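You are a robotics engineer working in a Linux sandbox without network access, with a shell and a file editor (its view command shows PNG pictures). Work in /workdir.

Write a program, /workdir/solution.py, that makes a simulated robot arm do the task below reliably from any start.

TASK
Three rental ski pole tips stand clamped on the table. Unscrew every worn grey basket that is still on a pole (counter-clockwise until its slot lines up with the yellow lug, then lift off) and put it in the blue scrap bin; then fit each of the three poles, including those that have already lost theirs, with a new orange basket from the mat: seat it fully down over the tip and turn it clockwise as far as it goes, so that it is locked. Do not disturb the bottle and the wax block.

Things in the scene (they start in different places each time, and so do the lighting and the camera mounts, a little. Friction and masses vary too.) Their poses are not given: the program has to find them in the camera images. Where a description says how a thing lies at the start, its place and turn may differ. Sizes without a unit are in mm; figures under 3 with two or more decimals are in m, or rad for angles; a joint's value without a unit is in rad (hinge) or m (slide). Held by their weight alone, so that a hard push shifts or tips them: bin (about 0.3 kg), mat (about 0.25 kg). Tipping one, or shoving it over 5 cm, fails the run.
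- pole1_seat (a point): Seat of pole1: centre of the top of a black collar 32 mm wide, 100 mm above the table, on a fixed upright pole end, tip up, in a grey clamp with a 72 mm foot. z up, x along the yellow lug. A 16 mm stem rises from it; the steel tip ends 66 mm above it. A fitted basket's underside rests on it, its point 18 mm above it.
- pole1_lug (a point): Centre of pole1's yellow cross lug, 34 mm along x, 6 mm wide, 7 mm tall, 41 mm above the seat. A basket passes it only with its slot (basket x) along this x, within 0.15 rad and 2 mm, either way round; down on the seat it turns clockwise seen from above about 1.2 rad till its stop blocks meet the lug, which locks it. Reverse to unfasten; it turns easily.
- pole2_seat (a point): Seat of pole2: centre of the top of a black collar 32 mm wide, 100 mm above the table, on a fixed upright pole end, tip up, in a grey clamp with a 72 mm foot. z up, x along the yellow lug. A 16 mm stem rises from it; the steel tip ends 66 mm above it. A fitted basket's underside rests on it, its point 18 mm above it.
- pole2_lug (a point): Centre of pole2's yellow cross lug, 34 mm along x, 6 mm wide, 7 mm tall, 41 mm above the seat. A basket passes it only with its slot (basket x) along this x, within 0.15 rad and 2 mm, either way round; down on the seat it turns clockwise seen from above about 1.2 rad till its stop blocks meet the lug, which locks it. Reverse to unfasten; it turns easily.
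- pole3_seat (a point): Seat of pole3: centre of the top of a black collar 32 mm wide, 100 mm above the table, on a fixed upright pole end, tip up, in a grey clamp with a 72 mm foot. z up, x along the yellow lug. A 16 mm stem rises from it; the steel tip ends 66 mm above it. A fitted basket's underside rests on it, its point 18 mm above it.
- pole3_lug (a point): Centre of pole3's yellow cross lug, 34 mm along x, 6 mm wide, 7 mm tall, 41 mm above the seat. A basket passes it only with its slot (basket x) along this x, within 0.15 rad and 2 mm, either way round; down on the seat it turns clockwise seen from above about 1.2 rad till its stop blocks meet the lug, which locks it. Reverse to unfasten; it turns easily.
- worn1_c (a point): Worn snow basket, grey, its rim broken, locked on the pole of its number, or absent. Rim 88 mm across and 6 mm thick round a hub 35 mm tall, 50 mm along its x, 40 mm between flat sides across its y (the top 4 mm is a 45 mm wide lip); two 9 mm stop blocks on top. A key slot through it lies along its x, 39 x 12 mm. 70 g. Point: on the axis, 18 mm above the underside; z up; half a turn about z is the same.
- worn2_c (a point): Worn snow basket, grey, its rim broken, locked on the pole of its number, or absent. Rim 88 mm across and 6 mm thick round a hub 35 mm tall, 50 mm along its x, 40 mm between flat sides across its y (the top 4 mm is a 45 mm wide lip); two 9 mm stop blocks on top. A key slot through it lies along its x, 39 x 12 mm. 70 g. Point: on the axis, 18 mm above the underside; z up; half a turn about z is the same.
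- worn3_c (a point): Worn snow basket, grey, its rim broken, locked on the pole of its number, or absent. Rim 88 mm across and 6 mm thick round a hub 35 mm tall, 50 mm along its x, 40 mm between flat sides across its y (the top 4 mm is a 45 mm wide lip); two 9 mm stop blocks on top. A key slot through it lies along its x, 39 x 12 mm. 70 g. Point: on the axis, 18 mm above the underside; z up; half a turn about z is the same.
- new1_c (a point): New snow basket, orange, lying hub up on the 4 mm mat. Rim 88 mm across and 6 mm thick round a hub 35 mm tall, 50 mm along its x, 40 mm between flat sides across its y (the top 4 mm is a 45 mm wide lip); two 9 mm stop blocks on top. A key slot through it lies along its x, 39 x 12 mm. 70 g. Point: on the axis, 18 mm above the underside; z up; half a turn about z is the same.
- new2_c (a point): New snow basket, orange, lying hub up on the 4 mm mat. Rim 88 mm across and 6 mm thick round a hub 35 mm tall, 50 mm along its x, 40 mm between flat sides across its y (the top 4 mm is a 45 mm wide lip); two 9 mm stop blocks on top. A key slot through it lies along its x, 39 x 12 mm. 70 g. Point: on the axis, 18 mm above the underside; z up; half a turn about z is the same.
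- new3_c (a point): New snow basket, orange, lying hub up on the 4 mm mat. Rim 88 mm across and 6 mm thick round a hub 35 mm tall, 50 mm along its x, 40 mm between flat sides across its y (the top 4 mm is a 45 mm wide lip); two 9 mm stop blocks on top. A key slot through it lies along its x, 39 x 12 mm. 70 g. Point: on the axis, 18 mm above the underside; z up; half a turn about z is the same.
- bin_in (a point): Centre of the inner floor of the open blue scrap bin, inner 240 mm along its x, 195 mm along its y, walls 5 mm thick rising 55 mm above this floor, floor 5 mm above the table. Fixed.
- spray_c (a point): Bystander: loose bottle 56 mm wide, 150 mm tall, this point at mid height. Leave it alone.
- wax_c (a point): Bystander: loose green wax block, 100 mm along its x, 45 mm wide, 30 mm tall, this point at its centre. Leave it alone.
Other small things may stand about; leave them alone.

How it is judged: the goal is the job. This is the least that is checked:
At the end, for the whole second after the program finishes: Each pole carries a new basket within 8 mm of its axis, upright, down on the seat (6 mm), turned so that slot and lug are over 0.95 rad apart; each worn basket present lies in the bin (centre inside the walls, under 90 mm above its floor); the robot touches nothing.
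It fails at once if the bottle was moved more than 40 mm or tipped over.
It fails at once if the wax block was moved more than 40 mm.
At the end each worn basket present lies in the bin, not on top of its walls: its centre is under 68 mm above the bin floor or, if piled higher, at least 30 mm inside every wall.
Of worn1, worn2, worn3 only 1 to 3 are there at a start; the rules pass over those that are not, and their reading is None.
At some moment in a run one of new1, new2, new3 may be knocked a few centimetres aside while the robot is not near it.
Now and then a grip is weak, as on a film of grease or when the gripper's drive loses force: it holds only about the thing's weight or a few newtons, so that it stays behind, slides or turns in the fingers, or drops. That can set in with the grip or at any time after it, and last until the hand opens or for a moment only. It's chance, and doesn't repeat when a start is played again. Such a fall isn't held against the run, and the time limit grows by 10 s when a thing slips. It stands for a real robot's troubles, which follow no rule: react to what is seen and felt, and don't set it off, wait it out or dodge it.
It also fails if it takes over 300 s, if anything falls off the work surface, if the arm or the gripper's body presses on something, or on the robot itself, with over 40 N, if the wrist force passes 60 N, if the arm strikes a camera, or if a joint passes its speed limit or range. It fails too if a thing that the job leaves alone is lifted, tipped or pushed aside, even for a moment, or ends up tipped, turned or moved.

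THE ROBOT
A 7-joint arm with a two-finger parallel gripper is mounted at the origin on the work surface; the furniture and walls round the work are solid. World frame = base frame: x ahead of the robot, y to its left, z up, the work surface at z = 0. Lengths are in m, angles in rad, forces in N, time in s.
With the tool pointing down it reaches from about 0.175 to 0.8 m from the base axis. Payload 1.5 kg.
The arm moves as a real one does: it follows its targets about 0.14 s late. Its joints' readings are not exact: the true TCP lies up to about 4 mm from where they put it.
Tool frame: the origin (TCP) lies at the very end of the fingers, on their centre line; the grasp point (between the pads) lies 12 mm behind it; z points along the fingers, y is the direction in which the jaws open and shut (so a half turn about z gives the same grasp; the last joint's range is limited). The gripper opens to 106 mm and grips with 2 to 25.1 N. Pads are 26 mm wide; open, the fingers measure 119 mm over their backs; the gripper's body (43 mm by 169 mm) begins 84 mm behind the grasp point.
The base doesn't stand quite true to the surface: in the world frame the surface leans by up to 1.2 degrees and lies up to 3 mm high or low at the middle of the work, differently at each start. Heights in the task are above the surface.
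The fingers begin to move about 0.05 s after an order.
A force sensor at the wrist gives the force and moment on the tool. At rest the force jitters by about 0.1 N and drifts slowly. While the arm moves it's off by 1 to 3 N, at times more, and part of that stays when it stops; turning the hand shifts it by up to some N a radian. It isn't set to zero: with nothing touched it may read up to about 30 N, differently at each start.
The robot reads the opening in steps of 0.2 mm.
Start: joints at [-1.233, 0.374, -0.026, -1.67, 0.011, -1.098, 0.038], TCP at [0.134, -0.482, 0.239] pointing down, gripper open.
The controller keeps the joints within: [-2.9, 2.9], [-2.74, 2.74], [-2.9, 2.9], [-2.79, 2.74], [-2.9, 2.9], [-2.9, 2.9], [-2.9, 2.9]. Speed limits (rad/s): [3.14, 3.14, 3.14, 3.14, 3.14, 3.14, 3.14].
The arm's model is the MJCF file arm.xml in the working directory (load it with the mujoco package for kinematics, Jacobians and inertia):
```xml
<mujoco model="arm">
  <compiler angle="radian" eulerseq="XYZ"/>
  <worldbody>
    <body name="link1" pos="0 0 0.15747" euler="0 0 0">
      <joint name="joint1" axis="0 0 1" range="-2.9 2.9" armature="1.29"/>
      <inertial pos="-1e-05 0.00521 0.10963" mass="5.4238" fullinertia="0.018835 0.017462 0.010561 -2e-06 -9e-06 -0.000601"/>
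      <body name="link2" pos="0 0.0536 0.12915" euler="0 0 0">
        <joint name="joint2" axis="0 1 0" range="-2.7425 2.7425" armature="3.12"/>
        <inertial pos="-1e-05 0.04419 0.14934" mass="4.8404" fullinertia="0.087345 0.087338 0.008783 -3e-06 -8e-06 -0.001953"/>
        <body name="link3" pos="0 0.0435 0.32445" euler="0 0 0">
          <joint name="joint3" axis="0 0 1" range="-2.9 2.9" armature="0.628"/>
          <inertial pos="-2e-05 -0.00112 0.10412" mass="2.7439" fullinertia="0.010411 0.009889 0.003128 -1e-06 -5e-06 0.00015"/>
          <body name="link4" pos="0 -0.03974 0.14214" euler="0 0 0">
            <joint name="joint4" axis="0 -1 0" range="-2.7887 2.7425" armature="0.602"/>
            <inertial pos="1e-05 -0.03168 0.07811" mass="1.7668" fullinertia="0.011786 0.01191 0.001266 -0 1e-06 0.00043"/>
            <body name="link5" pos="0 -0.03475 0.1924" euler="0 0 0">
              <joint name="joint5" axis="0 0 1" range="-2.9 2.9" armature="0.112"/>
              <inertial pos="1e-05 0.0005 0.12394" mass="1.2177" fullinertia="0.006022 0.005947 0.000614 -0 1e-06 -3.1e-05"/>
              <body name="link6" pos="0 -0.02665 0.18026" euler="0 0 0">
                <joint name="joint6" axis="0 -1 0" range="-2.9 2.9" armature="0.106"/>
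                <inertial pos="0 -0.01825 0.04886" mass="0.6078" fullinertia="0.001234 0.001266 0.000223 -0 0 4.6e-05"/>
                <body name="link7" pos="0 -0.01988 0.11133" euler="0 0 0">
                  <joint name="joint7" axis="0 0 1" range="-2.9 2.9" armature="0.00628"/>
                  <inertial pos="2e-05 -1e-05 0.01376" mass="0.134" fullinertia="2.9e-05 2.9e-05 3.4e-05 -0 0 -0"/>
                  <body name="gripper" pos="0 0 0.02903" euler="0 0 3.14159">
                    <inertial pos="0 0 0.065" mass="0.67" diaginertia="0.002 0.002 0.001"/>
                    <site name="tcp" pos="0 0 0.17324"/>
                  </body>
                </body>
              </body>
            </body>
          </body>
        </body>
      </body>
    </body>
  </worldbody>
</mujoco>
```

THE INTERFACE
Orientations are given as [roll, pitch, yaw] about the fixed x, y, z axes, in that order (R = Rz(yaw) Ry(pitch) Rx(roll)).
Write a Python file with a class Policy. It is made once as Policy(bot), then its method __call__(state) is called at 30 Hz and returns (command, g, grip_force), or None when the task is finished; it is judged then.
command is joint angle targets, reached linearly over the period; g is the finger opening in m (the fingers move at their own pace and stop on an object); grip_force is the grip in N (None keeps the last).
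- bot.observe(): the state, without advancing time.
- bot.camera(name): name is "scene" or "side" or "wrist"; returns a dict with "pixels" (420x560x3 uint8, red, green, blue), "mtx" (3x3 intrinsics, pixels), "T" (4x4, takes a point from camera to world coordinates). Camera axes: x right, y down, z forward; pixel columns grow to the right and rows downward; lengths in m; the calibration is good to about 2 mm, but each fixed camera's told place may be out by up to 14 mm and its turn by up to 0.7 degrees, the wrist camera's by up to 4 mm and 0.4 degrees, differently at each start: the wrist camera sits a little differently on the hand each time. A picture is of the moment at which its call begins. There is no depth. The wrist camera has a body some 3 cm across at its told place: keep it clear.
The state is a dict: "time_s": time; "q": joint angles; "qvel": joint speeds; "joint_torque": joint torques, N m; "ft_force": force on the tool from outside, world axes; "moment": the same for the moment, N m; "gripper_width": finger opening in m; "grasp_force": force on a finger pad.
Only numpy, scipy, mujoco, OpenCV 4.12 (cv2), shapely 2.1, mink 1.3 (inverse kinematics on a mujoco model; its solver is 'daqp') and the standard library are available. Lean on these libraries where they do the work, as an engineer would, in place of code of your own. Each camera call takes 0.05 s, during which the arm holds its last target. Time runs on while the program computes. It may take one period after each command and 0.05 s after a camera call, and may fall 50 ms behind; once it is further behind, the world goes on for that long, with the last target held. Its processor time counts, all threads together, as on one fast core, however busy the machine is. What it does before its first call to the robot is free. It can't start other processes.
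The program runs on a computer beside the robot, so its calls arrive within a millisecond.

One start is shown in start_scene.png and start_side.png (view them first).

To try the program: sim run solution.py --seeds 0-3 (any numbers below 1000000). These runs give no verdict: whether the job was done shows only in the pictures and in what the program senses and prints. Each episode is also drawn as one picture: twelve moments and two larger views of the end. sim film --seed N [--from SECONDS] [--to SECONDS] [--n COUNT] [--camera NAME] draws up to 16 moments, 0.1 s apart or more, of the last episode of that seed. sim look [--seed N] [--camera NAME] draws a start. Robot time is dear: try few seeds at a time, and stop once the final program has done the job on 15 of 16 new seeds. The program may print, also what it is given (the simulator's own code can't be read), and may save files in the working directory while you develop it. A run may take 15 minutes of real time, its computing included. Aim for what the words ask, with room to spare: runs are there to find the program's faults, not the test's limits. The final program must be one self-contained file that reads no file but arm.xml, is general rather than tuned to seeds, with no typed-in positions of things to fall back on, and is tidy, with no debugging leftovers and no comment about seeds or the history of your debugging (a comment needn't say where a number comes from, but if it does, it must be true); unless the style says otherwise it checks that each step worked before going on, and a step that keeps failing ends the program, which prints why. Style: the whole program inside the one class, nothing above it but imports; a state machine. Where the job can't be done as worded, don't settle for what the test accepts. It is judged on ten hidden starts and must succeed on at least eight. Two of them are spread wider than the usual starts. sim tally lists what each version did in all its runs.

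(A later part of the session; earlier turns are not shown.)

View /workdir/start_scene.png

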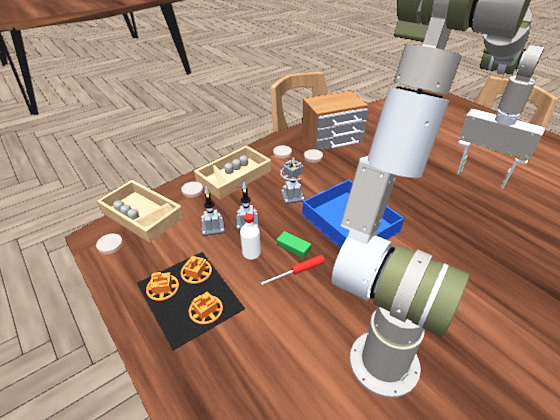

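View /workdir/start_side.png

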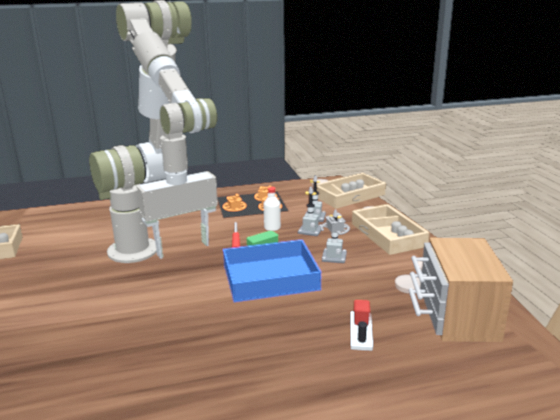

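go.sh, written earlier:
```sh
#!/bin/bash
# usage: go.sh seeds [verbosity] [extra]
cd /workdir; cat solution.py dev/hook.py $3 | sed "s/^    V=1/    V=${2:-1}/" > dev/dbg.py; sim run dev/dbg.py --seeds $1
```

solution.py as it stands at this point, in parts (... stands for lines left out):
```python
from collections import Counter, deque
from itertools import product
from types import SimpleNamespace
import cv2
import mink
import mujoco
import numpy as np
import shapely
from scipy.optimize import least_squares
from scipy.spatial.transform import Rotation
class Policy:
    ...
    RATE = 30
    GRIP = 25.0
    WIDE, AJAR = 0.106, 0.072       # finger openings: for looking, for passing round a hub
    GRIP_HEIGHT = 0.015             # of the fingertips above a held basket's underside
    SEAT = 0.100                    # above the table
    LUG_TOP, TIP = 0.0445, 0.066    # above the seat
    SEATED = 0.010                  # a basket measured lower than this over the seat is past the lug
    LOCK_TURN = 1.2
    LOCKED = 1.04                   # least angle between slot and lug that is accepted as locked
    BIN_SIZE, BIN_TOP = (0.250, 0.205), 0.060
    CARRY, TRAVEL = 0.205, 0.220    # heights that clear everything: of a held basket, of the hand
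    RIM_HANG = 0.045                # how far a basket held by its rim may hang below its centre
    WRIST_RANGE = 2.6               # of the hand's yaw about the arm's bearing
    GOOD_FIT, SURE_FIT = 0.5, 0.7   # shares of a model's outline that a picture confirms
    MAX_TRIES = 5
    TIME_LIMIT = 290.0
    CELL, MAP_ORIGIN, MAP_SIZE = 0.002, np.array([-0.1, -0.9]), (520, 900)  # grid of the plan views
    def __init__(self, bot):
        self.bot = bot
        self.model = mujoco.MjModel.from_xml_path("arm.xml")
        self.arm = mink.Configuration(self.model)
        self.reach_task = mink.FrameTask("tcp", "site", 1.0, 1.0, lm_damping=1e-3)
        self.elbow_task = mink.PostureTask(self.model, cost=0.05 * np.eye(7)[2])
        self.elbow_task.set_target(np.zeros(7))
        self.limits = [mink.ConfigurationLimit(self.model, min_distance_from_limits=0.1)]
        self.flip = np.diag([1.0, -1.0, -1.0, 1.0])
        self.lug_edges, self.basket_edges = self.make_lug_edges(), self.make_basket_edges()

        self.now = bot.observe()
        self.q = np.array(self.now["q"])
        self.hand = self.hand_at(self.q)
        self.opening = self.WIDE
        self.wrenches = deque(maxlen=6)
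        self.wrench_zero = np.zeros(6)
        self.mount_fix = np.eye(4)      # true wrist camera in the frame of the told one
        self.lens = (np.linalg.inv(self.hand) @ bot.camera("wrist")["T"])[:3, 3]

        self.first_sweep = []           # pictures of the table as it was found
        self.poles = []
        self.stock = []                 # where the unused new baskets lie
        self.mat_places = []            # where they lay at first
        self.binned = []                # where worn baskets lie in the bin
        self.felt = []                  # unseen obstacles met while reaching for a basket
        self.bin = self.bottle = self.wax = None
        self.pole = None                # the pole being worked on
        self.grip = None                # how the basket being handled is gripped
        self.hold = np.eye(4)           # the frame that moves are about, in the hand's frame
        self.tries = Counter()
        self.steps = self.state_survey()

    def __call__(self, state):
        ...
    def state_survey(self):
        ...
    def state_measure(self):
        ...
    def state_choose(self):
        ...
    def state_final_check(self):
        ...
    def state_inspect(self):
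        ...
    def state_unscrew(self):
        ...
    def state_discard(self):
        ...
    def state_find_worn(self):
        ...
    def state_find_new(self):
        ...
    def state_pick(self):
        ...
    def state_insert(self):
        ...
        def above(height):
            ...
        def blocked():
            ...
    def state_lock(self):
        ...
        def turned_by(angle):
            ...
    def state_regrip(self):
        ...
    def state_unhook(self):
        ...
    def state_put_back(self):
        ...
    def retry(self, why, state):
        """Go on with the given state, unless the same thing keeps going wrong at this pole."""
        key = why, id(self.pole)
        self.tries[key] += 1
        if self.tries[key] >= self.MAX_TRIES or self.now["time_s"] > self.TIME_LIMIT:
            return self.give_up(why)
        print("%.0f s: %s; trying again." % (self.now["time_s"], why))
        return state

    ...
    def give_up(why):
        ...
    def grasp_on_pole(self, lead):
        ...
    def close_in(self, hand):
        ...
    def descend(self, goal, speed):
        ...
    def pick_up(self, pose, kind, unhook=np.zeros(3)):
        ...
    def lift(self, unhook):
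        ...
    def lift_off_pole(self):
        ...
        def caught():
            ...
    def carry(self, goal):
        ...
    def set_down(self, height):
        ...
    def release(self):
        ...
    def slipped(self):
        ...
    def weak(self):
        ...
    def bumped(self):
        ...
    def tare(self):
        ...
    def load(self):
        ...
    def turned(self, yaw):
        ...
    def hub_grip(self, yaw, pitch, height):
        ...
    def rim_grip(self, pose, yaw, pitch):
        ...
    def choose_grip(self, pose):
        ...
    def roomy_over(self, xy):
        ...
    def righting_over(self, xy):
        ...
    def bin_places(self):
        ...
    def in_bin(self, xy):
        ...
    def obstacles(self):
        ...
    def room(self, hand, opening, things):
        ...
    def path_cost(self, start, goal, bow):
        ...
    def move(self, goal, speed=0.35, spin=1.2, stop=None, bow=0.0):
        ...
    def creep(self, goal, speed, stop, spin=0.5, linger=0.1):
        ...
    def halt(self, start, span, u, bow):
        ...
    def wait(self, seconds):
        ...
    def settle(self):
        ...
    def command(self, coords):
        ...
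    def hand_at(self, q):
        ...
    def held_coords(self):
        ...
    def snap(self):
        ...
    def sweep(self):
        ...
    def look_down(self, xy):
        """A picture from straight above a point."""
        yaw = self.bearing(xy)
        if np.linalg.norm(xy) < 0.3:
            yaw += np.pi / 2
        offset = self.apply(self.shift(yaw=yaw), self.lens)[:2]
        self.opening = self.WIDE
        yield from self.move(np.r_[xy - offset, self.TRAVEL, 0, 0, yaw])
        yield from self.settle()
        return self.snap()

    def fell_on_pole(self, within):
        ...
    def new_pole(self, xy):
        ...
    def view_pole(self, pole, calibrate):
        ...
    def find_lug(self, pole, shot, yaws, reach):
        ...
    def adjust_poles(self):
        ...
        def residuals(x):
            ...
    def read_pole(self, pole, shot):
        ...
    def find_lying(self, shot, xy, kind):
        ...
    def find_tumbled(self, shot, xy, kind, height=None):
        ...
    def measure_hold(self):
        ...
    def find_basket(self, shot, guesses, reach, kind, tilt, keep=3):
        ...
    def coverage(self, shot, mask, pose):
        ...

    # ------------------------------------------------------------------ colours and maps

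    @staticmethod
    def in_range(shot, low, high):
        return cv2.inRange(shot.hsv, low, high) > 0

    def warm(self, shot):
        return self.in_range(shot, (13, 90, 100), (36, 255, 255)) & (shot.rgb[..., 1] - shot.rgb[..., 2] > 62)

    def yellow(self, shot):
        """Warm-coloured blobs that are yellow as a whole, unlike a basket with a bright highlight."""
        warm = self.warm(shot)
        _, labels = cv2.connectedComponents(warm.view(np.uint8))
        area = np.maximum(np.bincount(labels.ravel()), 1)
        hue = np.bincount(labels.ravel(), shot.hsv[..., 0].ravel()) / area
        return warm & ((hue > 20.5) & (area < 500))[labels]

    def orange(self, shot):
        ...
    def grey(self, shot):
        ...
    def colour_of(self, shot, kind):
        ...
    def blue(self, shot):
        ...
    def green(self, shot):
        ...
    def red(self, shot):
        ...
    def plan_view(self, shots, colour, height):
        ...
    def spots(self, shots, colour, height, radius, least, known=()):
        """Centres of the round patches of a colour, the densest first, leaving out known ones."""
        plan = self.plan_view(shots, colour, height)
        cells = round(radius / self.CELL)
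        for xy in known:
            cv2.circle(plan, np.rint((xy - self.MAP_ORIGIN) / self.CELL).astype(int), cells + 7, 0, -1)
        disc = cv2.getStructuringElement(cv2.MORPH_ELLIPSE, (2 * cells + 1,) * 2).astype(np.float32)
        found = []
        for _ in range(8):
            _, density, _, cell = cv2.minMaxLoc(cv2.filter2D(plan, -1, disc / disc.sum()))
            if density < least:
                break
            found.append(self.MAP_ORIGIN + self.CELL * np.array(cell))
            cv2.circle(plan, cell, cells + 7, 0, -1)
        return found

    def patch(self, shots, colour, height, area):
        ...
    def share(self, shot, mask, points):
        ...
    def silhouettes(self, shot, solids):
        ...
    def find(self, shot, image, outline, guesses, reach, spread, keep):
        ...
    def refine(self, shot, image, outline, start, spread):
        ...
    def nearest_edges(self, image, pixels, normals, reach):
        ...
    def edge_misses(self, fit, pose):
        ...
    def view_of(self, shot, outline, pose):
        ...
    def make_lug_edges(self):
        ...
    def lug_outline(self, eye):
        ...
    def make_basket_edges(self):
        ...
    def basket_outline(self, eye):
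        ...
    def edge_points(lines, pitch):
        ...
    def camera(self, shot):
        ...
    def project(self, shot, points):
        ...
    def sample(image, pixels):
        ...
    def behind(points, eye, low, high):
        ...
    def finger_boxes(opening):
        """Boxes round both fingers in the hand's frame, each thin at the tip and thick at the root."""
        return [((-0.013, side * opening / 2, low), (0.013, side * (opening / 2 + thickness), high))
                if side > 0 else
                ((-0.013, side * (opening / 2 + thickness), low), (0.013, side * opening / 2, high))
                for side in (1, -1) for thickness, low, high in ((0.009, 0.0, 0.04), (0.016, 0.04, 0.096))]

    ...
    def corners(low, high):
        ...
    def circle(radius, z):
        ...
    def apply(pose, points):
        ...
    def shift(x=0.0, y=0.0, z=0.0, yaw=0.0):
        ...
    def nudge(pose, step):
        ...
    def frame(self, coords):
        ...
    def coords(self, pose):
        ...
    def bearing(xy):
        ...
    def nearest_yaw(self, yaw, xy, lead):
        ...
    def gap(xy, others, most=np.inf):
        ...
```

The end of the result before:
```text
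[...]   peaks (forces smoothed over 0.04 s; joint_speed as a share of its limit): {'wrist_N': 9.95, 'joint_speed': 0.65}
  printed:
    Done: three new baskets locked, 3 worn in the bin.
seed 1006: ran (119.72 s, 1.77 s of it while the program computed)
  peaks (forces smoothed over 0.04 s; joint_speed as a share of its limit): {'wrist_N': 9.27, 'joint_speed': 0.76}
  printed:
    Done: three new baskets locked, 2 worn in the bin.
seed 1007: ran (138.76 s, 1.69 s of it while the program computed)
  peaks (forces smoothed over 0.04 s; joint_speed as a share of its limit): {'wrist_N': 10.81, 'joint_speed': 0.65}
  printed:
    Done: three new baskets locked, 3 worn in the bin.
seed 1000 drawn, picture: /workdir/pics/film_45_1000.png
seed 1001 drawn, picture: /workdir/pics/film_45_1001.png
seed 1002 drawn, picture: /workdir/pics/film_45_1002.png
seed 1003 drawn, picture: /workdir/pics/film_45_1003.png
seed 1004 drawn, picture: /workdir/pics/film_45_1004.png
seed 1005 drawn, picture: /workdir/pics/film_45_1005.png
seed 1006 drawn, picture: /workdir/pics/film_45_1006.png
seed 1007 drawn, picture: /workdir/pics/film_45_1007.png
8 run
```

```bash
cd /workdir; cp pics/film_45_1002.png f1002.png; dev/go.sh 1002 1
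```

View /workdir/f1002.png

```text
seed 1002: ran (116.09 s, 2.58 s of it while the program computed)
  peaks (forces smoothed over 0.04 s; joint_speed as a share of its limit): {'wrist_N': 9.38, 'joint_speed': 0.65}
  printed:
      21.4 mount [-0.0006 -0.0014 -0.0004] poles [ 0.581  -0.174   0.103   2.8432] [0.7062 0.0751 0.1006 0.5399] [0.5894 0.1547 0.1006 0.548 ]
      21.4 bottle [0.428 0.05 ] bin 0.0527 [0.358 0.269] wax True stock [ 0.38  -0.298] [ 0.504 -0.336] [ 0.458 -0.438]
      21.4 read bare None sup 0.00
      21.4 read bare None sup 0.00
      21.4 read worn [-0.61 -0.26 -0.1  -0.    0.01  1.09] sup 0.79
      48.4 hold True [  0.5  -0.3 -15.7] [-0.005  0.     0.004] sup 0.90
      58.7 read locked [-0.06 -0.18  1.06 -0.    0.01  1.09] sup 0.87
      69.5 hold True [  0.2  -0.3 -16.1] [-0.005  0.004  0.001] sup 0.89
      79.7 read locked [-0.15 -0.16  1.45 -0.    0.01  1.09] sup 0.88
      90.2 hold True [  0.5  -0.1 -15.8] [-0.001  0.001  0.004] sup 0.90
      100.6 read locked [-0.27 -0.31  1.99 -0.   -0.    1.09] sup 0.88
      102.0 read locked [-0.15 -0.17  1.39 -0.    0.01  1.09] sup 0.88
      103.2 read loose [-0.06  1.79  1.1  -0.    0.01  0.92] sup 0.90
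    103 s: a fitted basket is no longer locked; trying again.
    107 s: a new basket is seated but not locked; trying again.
      111.4 read locked [-0.13 -0.22  0.99 -0.01  0.01  1.09] sup 0.89
      112.9 read locked [-0.25 -0.34  2.11 -0.   -0.    1.09] sup 0.88
      114.4 read locked [-0.14 -0.16  1.5  -0.    0.01  1.09] sup 0.88
    Done: three new baskets locked, 1 worn in the bin.
      saved 218835
seed 1002 drawn, picture: /workdir/pics/film_46_1002.png
1 run
```

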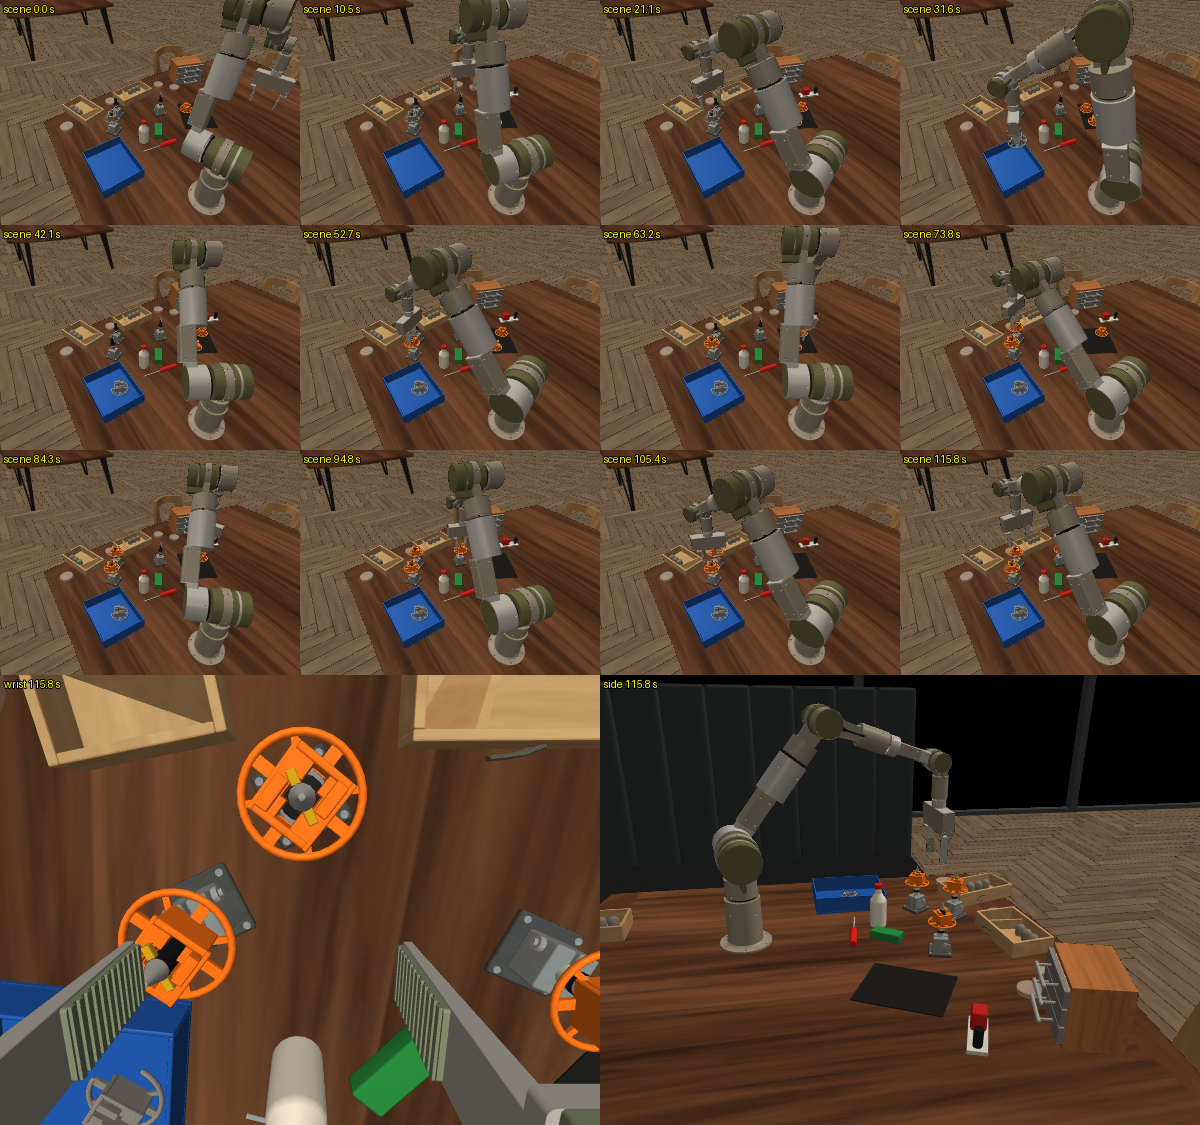

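```bash
cd /workdir; python -c "
from dev.u import *
p=policy();sh,f,l=loadrun(218835);p.mount_fix=f[-1][4]
for s in sh:
    if s.t>57:
        uv=p.project(s,np.array([.5894,.1547,.12]))
        if 0<uv[0]<560 and 0<uv[1]<400:
            r=p.find_basket(s,[p.shift(.5894,.1547,.1017,.548-a) for a in (.9,1,1.1)],6,'new',.03);print(s.i,round(s.t,1),s.state,uv.round(),(p.coords(r.pose)-[.5894,.1547,.1017,0,0,.548]).round(4),round(r.support,2))
for a in l:
    if 58<a[0]<103 and np.linalg.norm(a[2][:2]-[.5894,.1547])<.11 and int(a[0]*30)%8==0: print(round(a[0],1),a[1],a[2].round(3),a[4].round(1))
"; sim film --seed 1002 --from 58 --to 103 --n 16 --camera side
```

```text
19 58.7 state_inspect [282. 112.] [-0.     -0.0002 -0.0001 -0.0036  0.0079 -1.0879] 0.86
22 69.5 state_insert [ 99. 287.] [-0.0006  0.0032  0.0015  0.0003  0.0334 -0.9128] 0.84
23 79.7 state_inspect [160. 260.] [-0.0003  0.003   0.0009  0.0062  0.0252 -0.9255] 0.9
28 102.0 state_final_check [161. 259.] [-0.0003  0.003   0.0011  0.0062  0.0261 -0.923 ] 0.9
29 103.2 state_final_check [281. 113.] [-0.      0.0017 -0.0002 -0.0037  0.0099 -0.9166] 0.9
30 111.4 state_inspect [283. 112.] [-0.0001 -0.0003 -0.0001 -0.0087  0.0101 -1.0862] 0.88
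32 114.4 state_final_check [160. 259.] [-0.0003  0.001   0.0014  0.0158  0.0237 -1.0925] 0.91
58.1 state_inspect [0.518 0.15  0.22  0.    0.    0.248] [-1.3  0.7 -3.4  0.2  0.2  0. ]
58.4 state_inspect [0.517 0.15  0.22  0.    0.    0.257] [-0.6  1.  -3.4  0.2  0.1  0. ]
58.7 state_choose [0.517 0.15  0.22  0.    0.    0.257] [-0.   0.1 -0.1 -0.  -0.  -0. ]
79.0 state_inspect [ 0.657  0.079  0.22   0.     0.    -0.123] [ 0.1  2.1 -2.9  0.2  0.  -0. ]
79.2 state_inspect [0.634 0.081 0.22  0.    0.    0.103] [-1.2  1.7 -3.3  0.2  0.1  0. ]
79.5 state_inspect [0.634 0.081 0.22  0.    0.    0.106] [-0.9  1.  -3.5  0.2  0.1 -0. ]
80.0 state_pick [0.631 0.075 0.22  0.    0.    0.094] [ 0.2 -0.3 -0.1  0.  -0.   0. ]
101.3 state_final_check [0.617 0.049 0.22  0.    0.    0.049] [-1.1  0.7 -0.1  0.  -0.   0. ]
101.6 state_final_check [0.634 0.081 0.22  0.    0.    0.106] [ 0.4  1.8 -0.5  0.1 -0.   0. ]
101.9 state_final_check [0.634 0.081 0.22  0.    0.    0.106] [-0.3 -0.   0.  -0.   0.  -0. ]
102.4 state_final_check [0.592 0.105 0.22  0.    0.    0.159] [ 1.6 -1.2 -0.1 -0.1 -0.1 -0. ]
102.4 state_final_check [0.581 0.112 0.22  0.    0.    0.174] [ 1.3 -1.8 -0.7 -0.1 -0.1  0. ]
102.7 state_final_check [0.521 0.148 0.22  0.    0.    0.252] [-0.1  1.1 -0.4  0.   0.   0. ]
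picture: /workdir/pics/part_3_1002.png
```

```bash
cd /workdir; sim run solution.py --seeds 1008-1015; python -c "
import cv2,numpy as np,glob
t=[]
for s in range(1000,1016):
    f='f1002.png' if s==1002 else sorted(glob.glob(f'pics/film_*_{s}.png'))[0]
    im=cv2.imread(f);a=cv2.resize(im[790:1030,700:1080],(475,300),interpolation=cv2.INTER_CUBIC);cv2.putText(a,str(s),(5,20),0,.7,(0,255,255),2)
    b=np.hstack([im[50:225,30:267],im[500:675,930:1168]]);t.append(np.vstack([a,b]))
cv2.imwrite('m.png',np.vstack([np.hstack(t[i:i+4]) for i in range(0,16,4)]))"; sim tally | tail -8
```

View /workdir/m.png

```text
seed 1008: ran (107.29 s, 2.06 s of it while the program computed)
  peaks (forces smoothed over 0.04 s; joint_speed as a share of its limit): {'wrist_N': 10.29, 'joint_speed': 0.68}
  printed:
    Done: three new baskets locked, 1 worn in the bin.
seed 1009: ran (120.92 s, 1.64 s of it while the program computed)
  peaks (forces smoothed over 0.04 s; joint_speed as a share of its limit): {'wrist_N': 10.3, 'joint_speed': 0.65}
  printed:
    Done: three new baskets locked, 2 worn in the bin.
seed 1010: ran (120.76 s, 1.84 s of it while the program computed)
  peaks (forces smoothed over 0.04 s; joint_speed as a share of its limit): {'wrist_N': 10.58, 'joint_speed': 0.65}
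  printed:
    Done: three new baskets locked, 2 worn in the bin.
seed 1011: ran (153.72 s, 1.97 s of it while the program computed)
  peaks (forces smoothed over 0.04 s; joint_speed as a share of its limit): {'wrist_N': 9.78, 'joint_speed': 0.77}
  printed:
    41 s: could not grip a worn basket; trying again.
    106 s: could not pick up a new basket; trying again.
    Done: three new baskets locked, 3 worn in the bin.
seed 1012: ran (123.49 s, 2.08 s of it while the program computed)
  peaks (forces smoothed over 0.04 s; joint_speed as a share of its limit): {'wrist_N': 9.92, 'joint_speed': 0.82}
  printed:
    Done: three new baskets locked, 2 worn in the bin.
seed 1013: ran (121.58 s, 1.53 s of it while the program computed)
  peaks (forces smoothed over 0.04 s; joint_speed as a share of its limit): {'wrist_N': 9.01, 'joint_speed': 0.65}
  printed:
    Done: three new baskets locked, 2 worn in the bin.
seed 1014: ran (128.89 s, 1.74 s of it while the program computed)
  peaks (forces smoothed over 0.04 s; joint_speed as a share of its limit): {'wrist_N': 10.25, 'joint_speed': 0.76}
  printed:
    82 s: a new basket is not where it was; trying again.
    94 s: a new basket is not where it was; trying again.
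    105 s: a new basket is not where it was; trying again.
    116 s: a new basket is not where it was; trying again.
    Giving up: a new basket is not where it was.
seed 1015: ran (151.42 s, 2.27 s of it while the program computed)
  peaks (forces smoothed over 0.04 s; joint_speed as a share of its limit): {'wrist_N': 10.07, 'joint_speed': 0.77}
  printed:
    55 s: could not grip a worn basket; trying again.
    83 s: could not pick up a new basket; trying again.
    Done: three new baskets locked, 3 worn in the bin.
seed 1008 drawn, picture: /workdir/pics/film_54_1008.png
seed 1009 drawn, picture: /workdir/pics/film_54_1009.png
seed 1010 drawn, picture: /workdir/pics/film_54_1010.png
seed 1011 drawn, picture: /workdir/pics/film_54_1011.png
seed 1012 drawn, picture: /workdir/pics/film_54_1012.png
seed 1013 drawn, picture: /workdir/pics/film_54_1013.png
seed 1014 drawn, picture: /workdir/pics/film_54_1014.png
seed 1015 drawn, picture: /workdir/pics/film_54_1015.png
8 run
version 10, dev/dbg.py: 2 runs, on seeds 4-5; peak wrist force 14 N, highest fall 25 mm, largest shift of a thing to be left alone 0 mm
version 11, dev/dbg.py: 4 runs, on seeds 11-14; peak wrist force 16 N, highest fall 160 mm, largest shift of a thing to be left alone 1 mm
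version 12, dev/dbg.py: 1 runs, on seeds 4; peak wrist force 10 N, highest fall 12 mm, largest shift of a thing to be left alone 0 mm
version 13, dev/dbg.py: 2 runs, on seeds 12-13; peak wrist force 5 N, highest fall 30 mm, largest shift of a thing to be left alone 0 mm
version 14, dev/dbg.py: 2 runs, on seeds 12-13; peak wrist force 11 N, highest fall 30 mm, largest shift of a thing to be left alone 0 mm
version 15, dev/dbg.py: 3 runs, on seeds 13,15-16; peak wrist force 31 N, highest fall 87 mm, largest shift of a thing to be left alone 4 mm
version 16, solution.py as it stands: 16 runs, on seeds 1000-1015; peak wrist force 11 N, highest fall 4 mm, largest shift of a thing to be left alone 0 mm
version 17, dev/dbg.py: 1 runs, on seeds 1002; peak wrist force 9 N, highest fall 1 mm, largest shift of a thing to be left alone 0 mm
```

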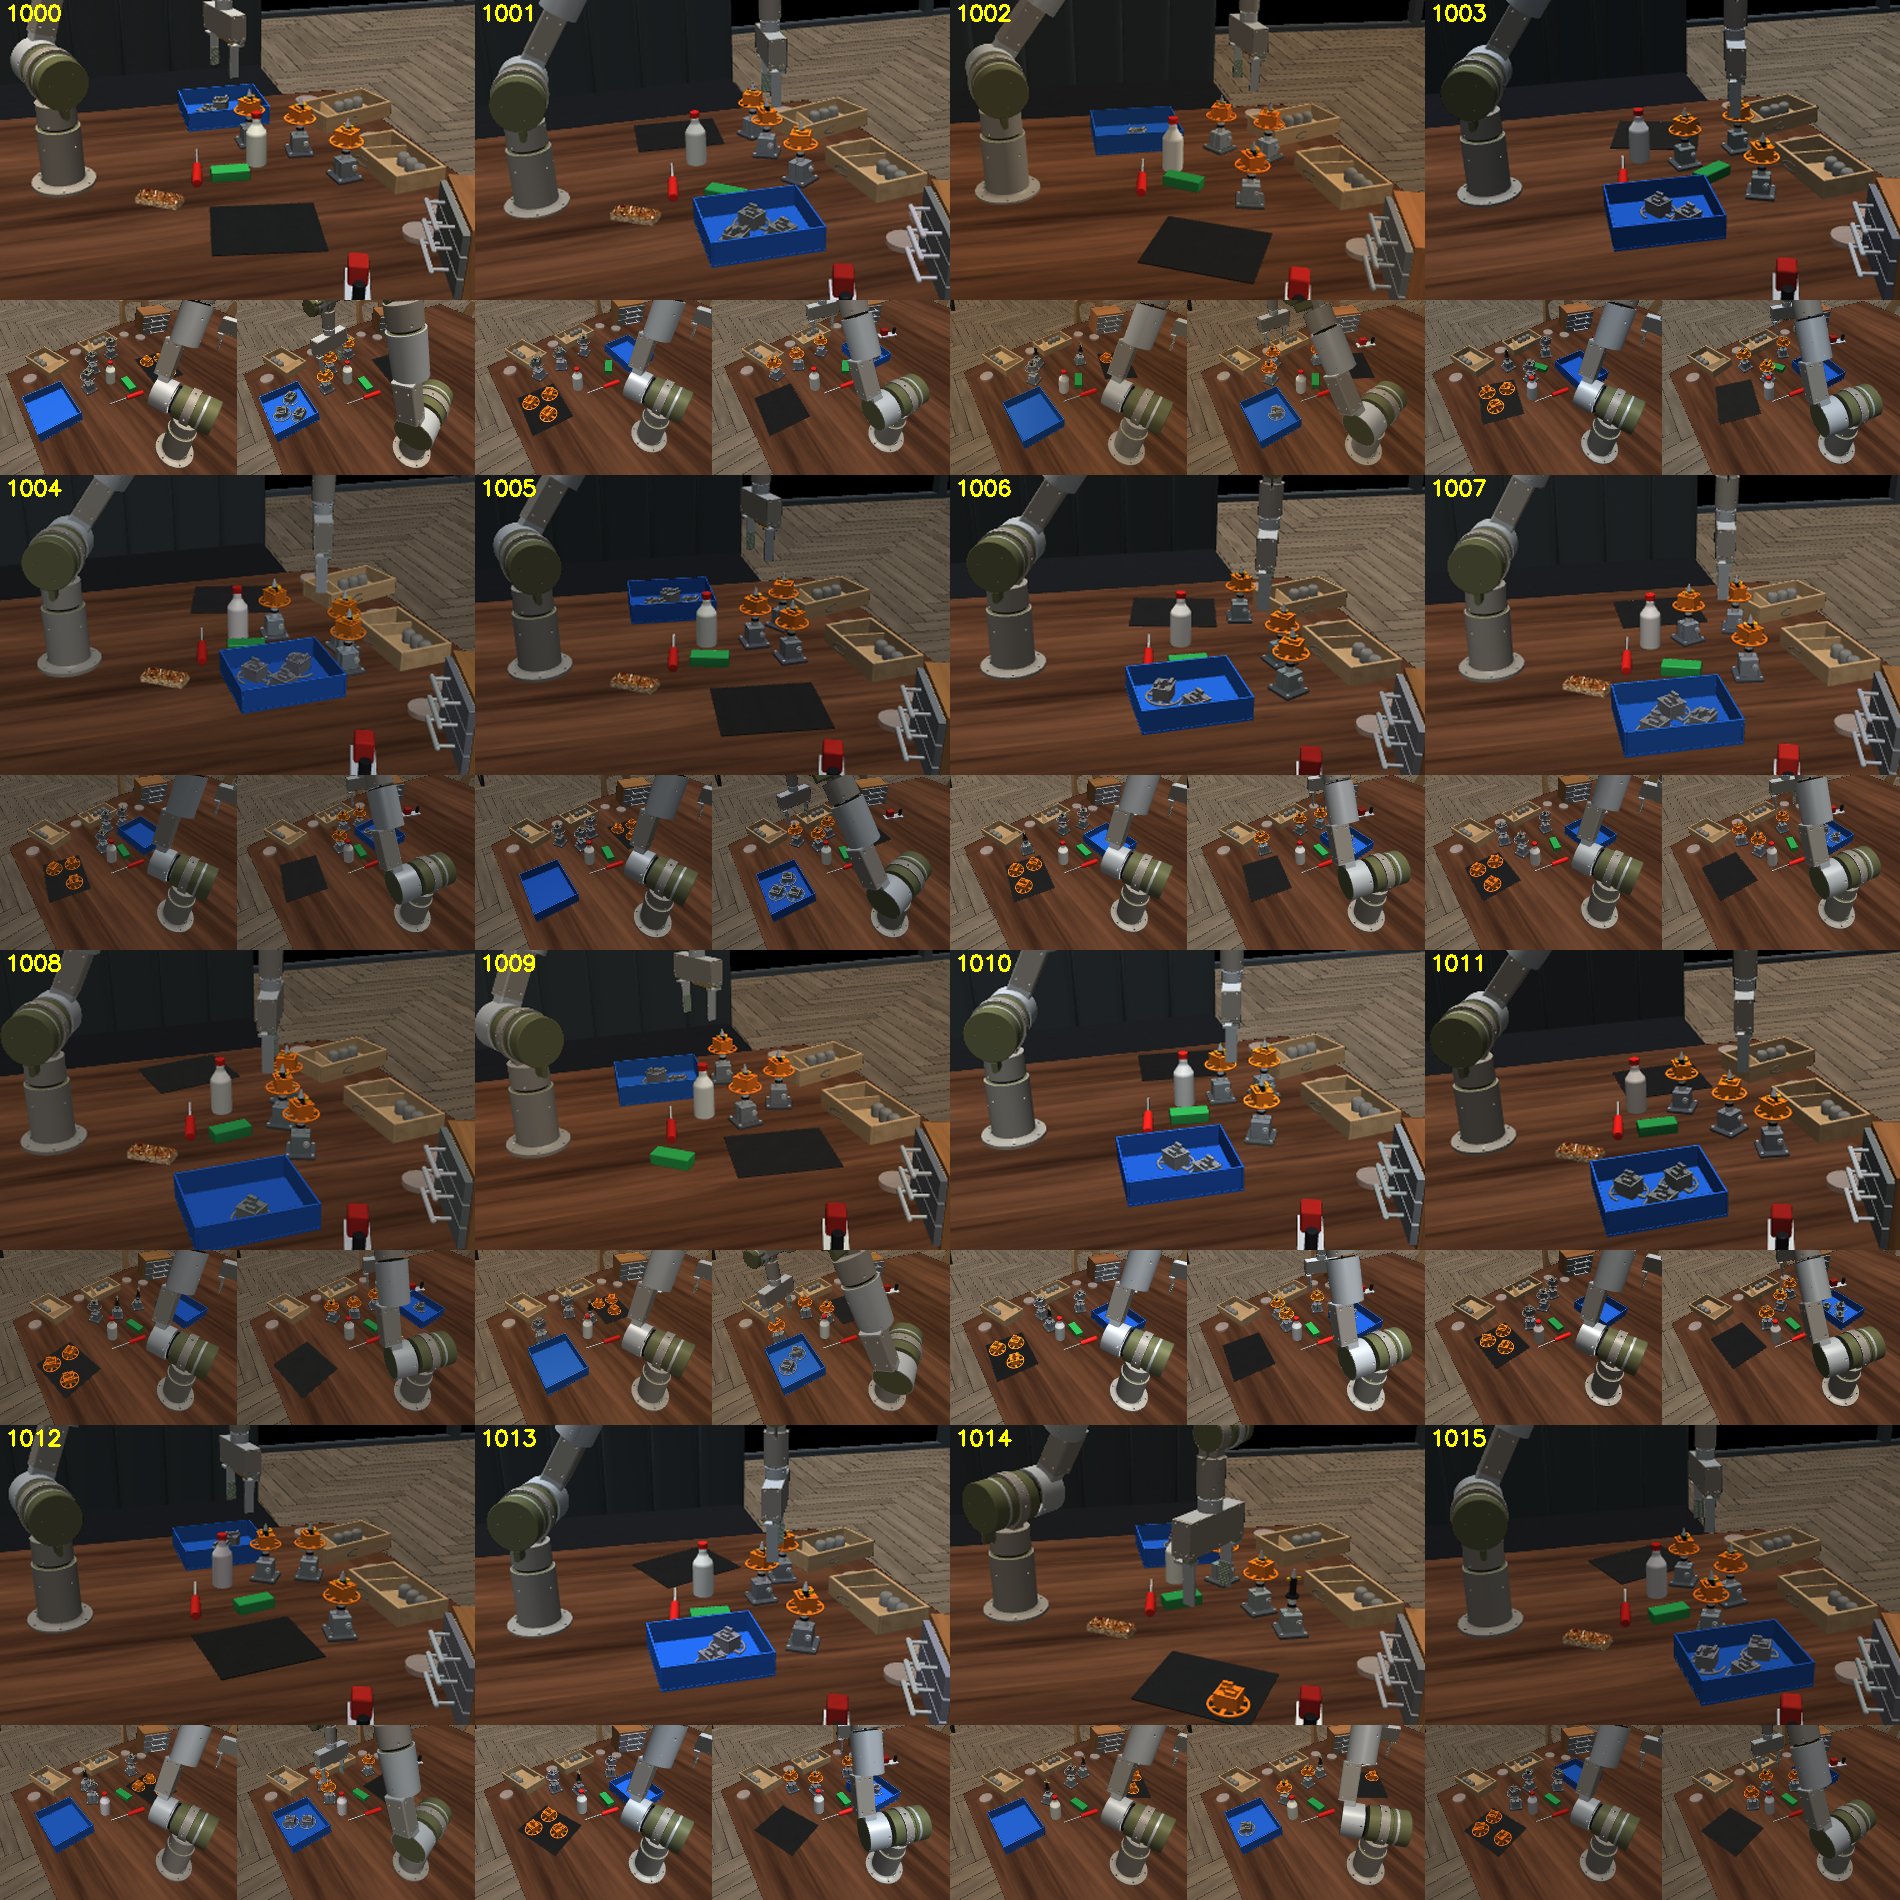

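```bash
cd /workdir; dev/go.sh 1014 1 | tail -8; python -c "
from dev.u import *
import os
tag=max(glob.glob('data/run_*'),key=os.path.getmtime)[9:-4]
p=policy();sh,f,l=loadrun(tag);s=sh[-1]
print(tag,s.hsv[100:125,262:300:6].reshape(-1,3)[::12],s.rgb[100:125,262:300:6].reshape(-1,3)[::12])
cv2.imwrite('m.png',np.hstack([s.rgb.astype(np.uint8)[...,::-1],np.dstack([p.yellow(s),p.warm(s),p.orange(s)]).astype(np.uint8)*255]))"
```

View /workdir/m.png

```text
    92 s: a new basket is not where it was; trying again.
    103 s: a new basket is not where it was; trying again.
    114 s: a new basket is not where it was; trying again.
    126 s: a new basket is not where it was; trying again.
    Giving up: a new basket is not where it was.
      saved 216420
seed 1014 drawn, picture: /workdir/pics/film_55_1014.png
1 run
216420 [[ 30  60 255]
 [ 30  67 255]
 [120   8 102]
 [ 30  58 255]
 [ 30  84 255]
 [ 90   7 103]
 [ 14 123 208]
 [ 30  65 255]
 [110   8 101]
 [ 98  10 102]
 [ 30  63 255]
 [ 28  99 255]
 [100   8 101]
 [ 30  89 255]
 [ 23 122 255]] [[255. 255. 195.]
 [255. 255. 188.]
 [ 99.  99. 102.]
 [255. 255. 197.]
 [255. 255. 171.]
 [100. 103. 103.]
 [208. 156. 108.]
 [255. 255. 190.]
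 [ 98.  99. 101.]
 [ 98. 101. 102.]
 [255. 255. 192.]
 [255. 250. 156.]
 [ 98. 100. 101.]
 [255. 255. 166.]
 [255. 225. 133.]]
```

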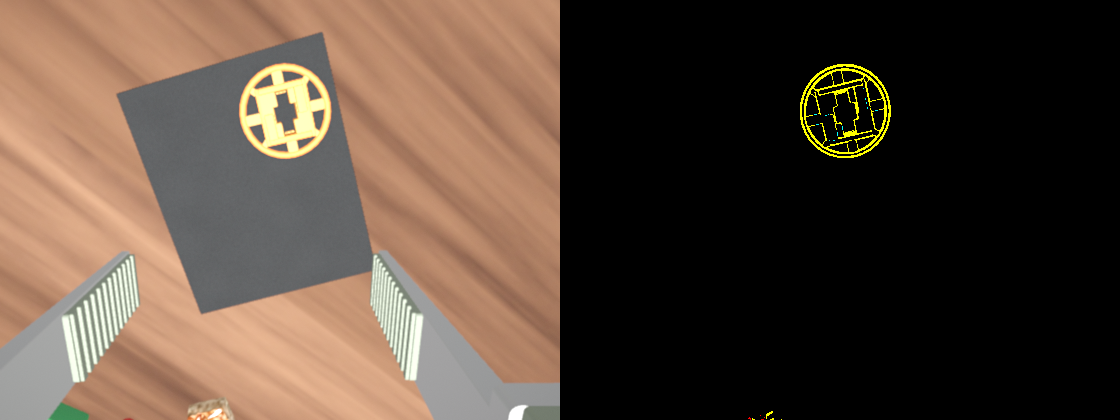

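```bash
cd /workdir; python - <<'E'
from dev.ed import Ed
e=Ed()
e.method('warm','''
    def warm(self, shot):
        """Orange and yellow, also where overexposure has washed them out to pale yellow."""
        vivid = self.in_range(shot, (13, 90, 100), (36, 255, 255)) & (shot.rgb[..., 1] - shot.rgb[..., 2] > 62)
        return vivid | (self.in_range(shot, (24, 35, 250), (36, 255, 255)) & (shot.rgb[..., 1] > 242))
''')
e.rep("for _ in range(8):\n            _, density","for _ in range(16):\n            _, density")
e.rep('''        print("%.0f s: %s; trying again."''','''        self.view_twist = 0.35 * (self.tries[key] - 1) * (-1) ** self.tries[key]
        print("%.0f s: %s; trying again."''')
e.rep('''        self.tries = Counter()
''','''        self.tries = Counter()
        self.view_twist = 0.0           # turns the camera so that repeated tries get different pictures
''')
e.rep('''        yaw = self.bearing(xy)
        if np''','''        yaw = self.bearing(xy) + self.view_twist
        if np''')
e.rep("yaw += np.pi / 2","yaw += np.pi / 2 - self.view_twist / 2")
e.rep('''        return [((-0.013, side * opening / 2, low), (0.013, side * (opening / 2 + thickness), high))
                if side > 0 else
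                ((-0.013, side * (opening / 2 + thickness), low), (0.013, side * opening / 2, high))
                for side in (1, -1) for thickness, low, high in ((0.009, 0.0, 0.04), (0.016, 0.04, 0.096))]''','''        return [((-0.013, y, low), (0.013, y + thickness, high))
                for thickness, low, high in ((0.009, 0.0, 0.04), (0.016, 0.04, 0.096))
                for y in (opening / 2, -opening / 2 - thickness)]''')
e.save()
E
cat > dev/t7.py <<'E'
from dev.u import *
import sys
g=float(sys.argv[1]);bad=0;n=0;sup=[]
for f in sorted(glob.glob('data/run_*')):
    tag=f[9:-4]
    try: sh,fits,l=loadrun(tag)
    except Exception: continue
    def run(g):
        p=policy();S=[]
        for s in sh:
            t=NS(**vars(s));u=np.clip(s.rgb*g,0,255).astype(np.uint8);t.rgb=u.astype(np.float32);t.hsv=cv2.cvtColor(u,cv2.COLOR_RGB2HSV);S.append(t)
        o=[len(p.spots(S[:7],p.yellow,.1445,.02,.02)),len(p.spots(S[:7],p.orange,.02,.04,.3)),p.patch(S[:7],p.blue,.06,.051) is not None]
        for top,others in((7,(8,9,10)),(11,(12,)),(13,(14,))):
            pole=p.new_pole(S[top].told[:2,3])
            if not(p.find_lug(pole,S[top],np.arange(0,np.pi,.1),40) and all(p.find_lug(pole,S[i],[p.coords(pole.seat)[5]],24) for i in others)): return o+['LUGFAIL']
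            p.poles.append(pole)
        p.adjust_poles()
        for pole in p.poles: p.read_pole(pole,pole.views[0].shot);o.append(pole.status)
        p.poles=[];m=[]
        for i,k,pose,su,_ in fits:
            if k=='new' and su>.8 and pose[2,2]>.95 and sh[i].state in('state_pick','state_insert'):
                m.append(p.find_basket(S[i],[pose],4,'new',.1).support)
        s=S[-1]
        return o+[round(min(m),2) if m else None]+([len(p.spots([s],p.orange,.02,.04,.3)),p.find_lying(s,s.told[:2,3],'new') is not None] if tag=='216420' else [])
    print(g,tag,run(g))
E
for g in 1.0 1.25 0.75; do python -m dev.t7 $g > t7_$g.txt & done; wait; cat t7_*.txt | sed 's/np.float64//'
```

```text
0.75 180439 [3, 3, True, 'bare', 'worn', 'worn', None]
0.75 182039 [3, 3, True, 'bare', 'bare', 'worn', None]
0.75 193674 [3, 3, True, 'bare', 'bare', 'worn', (0.89)]
0.75 202465 [3, 3, True, 'bare', 'worn', 'worn', (0.89)]
0.75 204651 [3, 3, True, 'bare', 'bare', 'worn', (0.89)]
0.75 210414 [3, 3, True, 'worn', 'worn', 'worn', (0.9)]
0.75 210526 [3, 3, True, 'bare', 'bare', 'worn', (0.84)]
0.75 212877 [3, 3, True, 'bare', 'bare', 'worn', (0.9)]
0.75 213495 [3, 3, True, 'worn', 'worn', 'worn', None]
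0.75 215742 [3, 3, True, 'bare', 'worn', 'worn', (0.9)]
0.75 216420 [3, 3, True, 'bare', 'bare', 'worn', (0.9), 0, False]
0.75 218030 [3, 3, True, 'bare', 'bare', 'worn', 0.0]
0.75 218489 [3, 3, True, 'bare', 'bare', 'worn', (0.9)]
0.75 218835 [3, 3, True, 'bare', 'bare', 'worn', (0.84)]
0.75 223941 [3, 3, True, 'bare', 'bare', 'worn', None]
0.75 225270 [3, 3, True, 'worn', 'worn', 'worn', None]
0.75 234444 [3, 3, True, 'worn', 'worn', 'worn', (0.86)]
0.75 236835 [3, 3, True, 'worn', 'worn', 'worn', (0.91)]
0.75 238219 [3, 3, True, 'bare', 'worn', 'worn', (0.89)]
1.0 180439 [3, 3, True, 'bare', 'worn', 'worn', None]
1.0 182039 [3, 3, True, 'bare', 'bare', 'worn', None]
1.0 193674 [3, 3, True, 'bare', 'bare', 'worn', (0.89)]
1.0 202465 [3, 3, True, 'bare', 'worn', 'worn', (0.9)]
1.0 204651 [3, 3, True, 'bare', 'bare', 'worn', (0.9)]
1.0 210414 [3, 3, True, 'worn', 'worn', 'worn', (0.9)]
1.0 210526 [3, 3, True, 'bare', 'bare', 'worn', (0.83)]
1.0 212877 [3, 3, True, 'bare', 'bare', 'worn', (0.9)]
1.0 213495 [3, 3, True, 'worn', 'worn', 'worn', None]
1.0 215742 [3, 3, True, 'bare', 'worn', 'worn', (0.9)]
1.0 216420 [3, 3, True, 'bare', 'bare', 'worn', (0.9), 1, True]
1.0 218030 [3, 3, True, 'bare', 'bare', 'worn', (0.89)]
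1.0 218489 [3, 3, True, 'bare', 'bare', 'worn', (0.9)]
1.0 218835 [3, 3, True, 'bare', 'bare', 'worn', (0.85)]
1.0 223941 [3, 3, True, 'bare', 'bare', 'worn', None]
1.0 225270 [6, 3, True, 'worn', 'worn', 'worn', None]
1.0 234444 [3, 3, True, 'worn', 'worn', 'worn', (0.85)]
1.0 236835 [3, 3, True, 'worn', 'worn', 'worn', (0.91)]
1.0 238219 [3, 3, True, 'bare', 'worn', 'worn', (0.9)]
1.25 180439 [12, 5, True, 'bare', 'worn', 'worn', None]
1.25 182039 [10, 6, True, 'bare', 'bare', 'worn', None]
1.25 193674 [5, 6, True, 'bare', 'bare', 'worn', (0.89)]
1.25 202465 [11, 5, True, 'bare', 'worn', 'worn', (0.88)]
1.25 204651 [13, 5, True, 'bare', 'bare', 'worn', (0.85)]
1.25 210414 [11, 6, True, 'worn', 'worn', 'worn', (0.91)]
1.25 210526 [10, 6, True, 'bare', 'bare', 'worn', (0.72)]
1.25 212877 [10, 5, True, 'bare', 'bare', 'worn', (0.9)]
1.25 213495 [10, 5, True, 'worn', 'worn', 'worn', None]
1.25 215742 [8, 5, True, 'bare', 'worn', 'worn', (0.82)]
1.25 216420 [13, 4, True, 'bare', 'bare', 'worn', (0.83), 1, True]
1.25 218030 [11, 5, True, 'bare', 'bare', 'worn', (0.9)]
1.25 218489 [12, 5, True, 'bare', 'bare', 'worn', (0.78)]
1.25 218835 [11, 4, True, 'bare', 'bare', 'worn', (0.71)]
1.25 223941 [13, 5, True, 'bare', 'bare', 'worn', None]
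1.25 225270 [8, 4, True, 'worn', 'worn', 'worn', None]
1.25 234444 [11, 5, True, 'worn', 'worn', 'worn', (0.83)]
1.25 236835 [5, 5, True, 'worn', 'worn', 'worn', (0.85)]
1.25 238219 [5, 6, False, 'bare', 'worn', 'worn', (0.89)]
```

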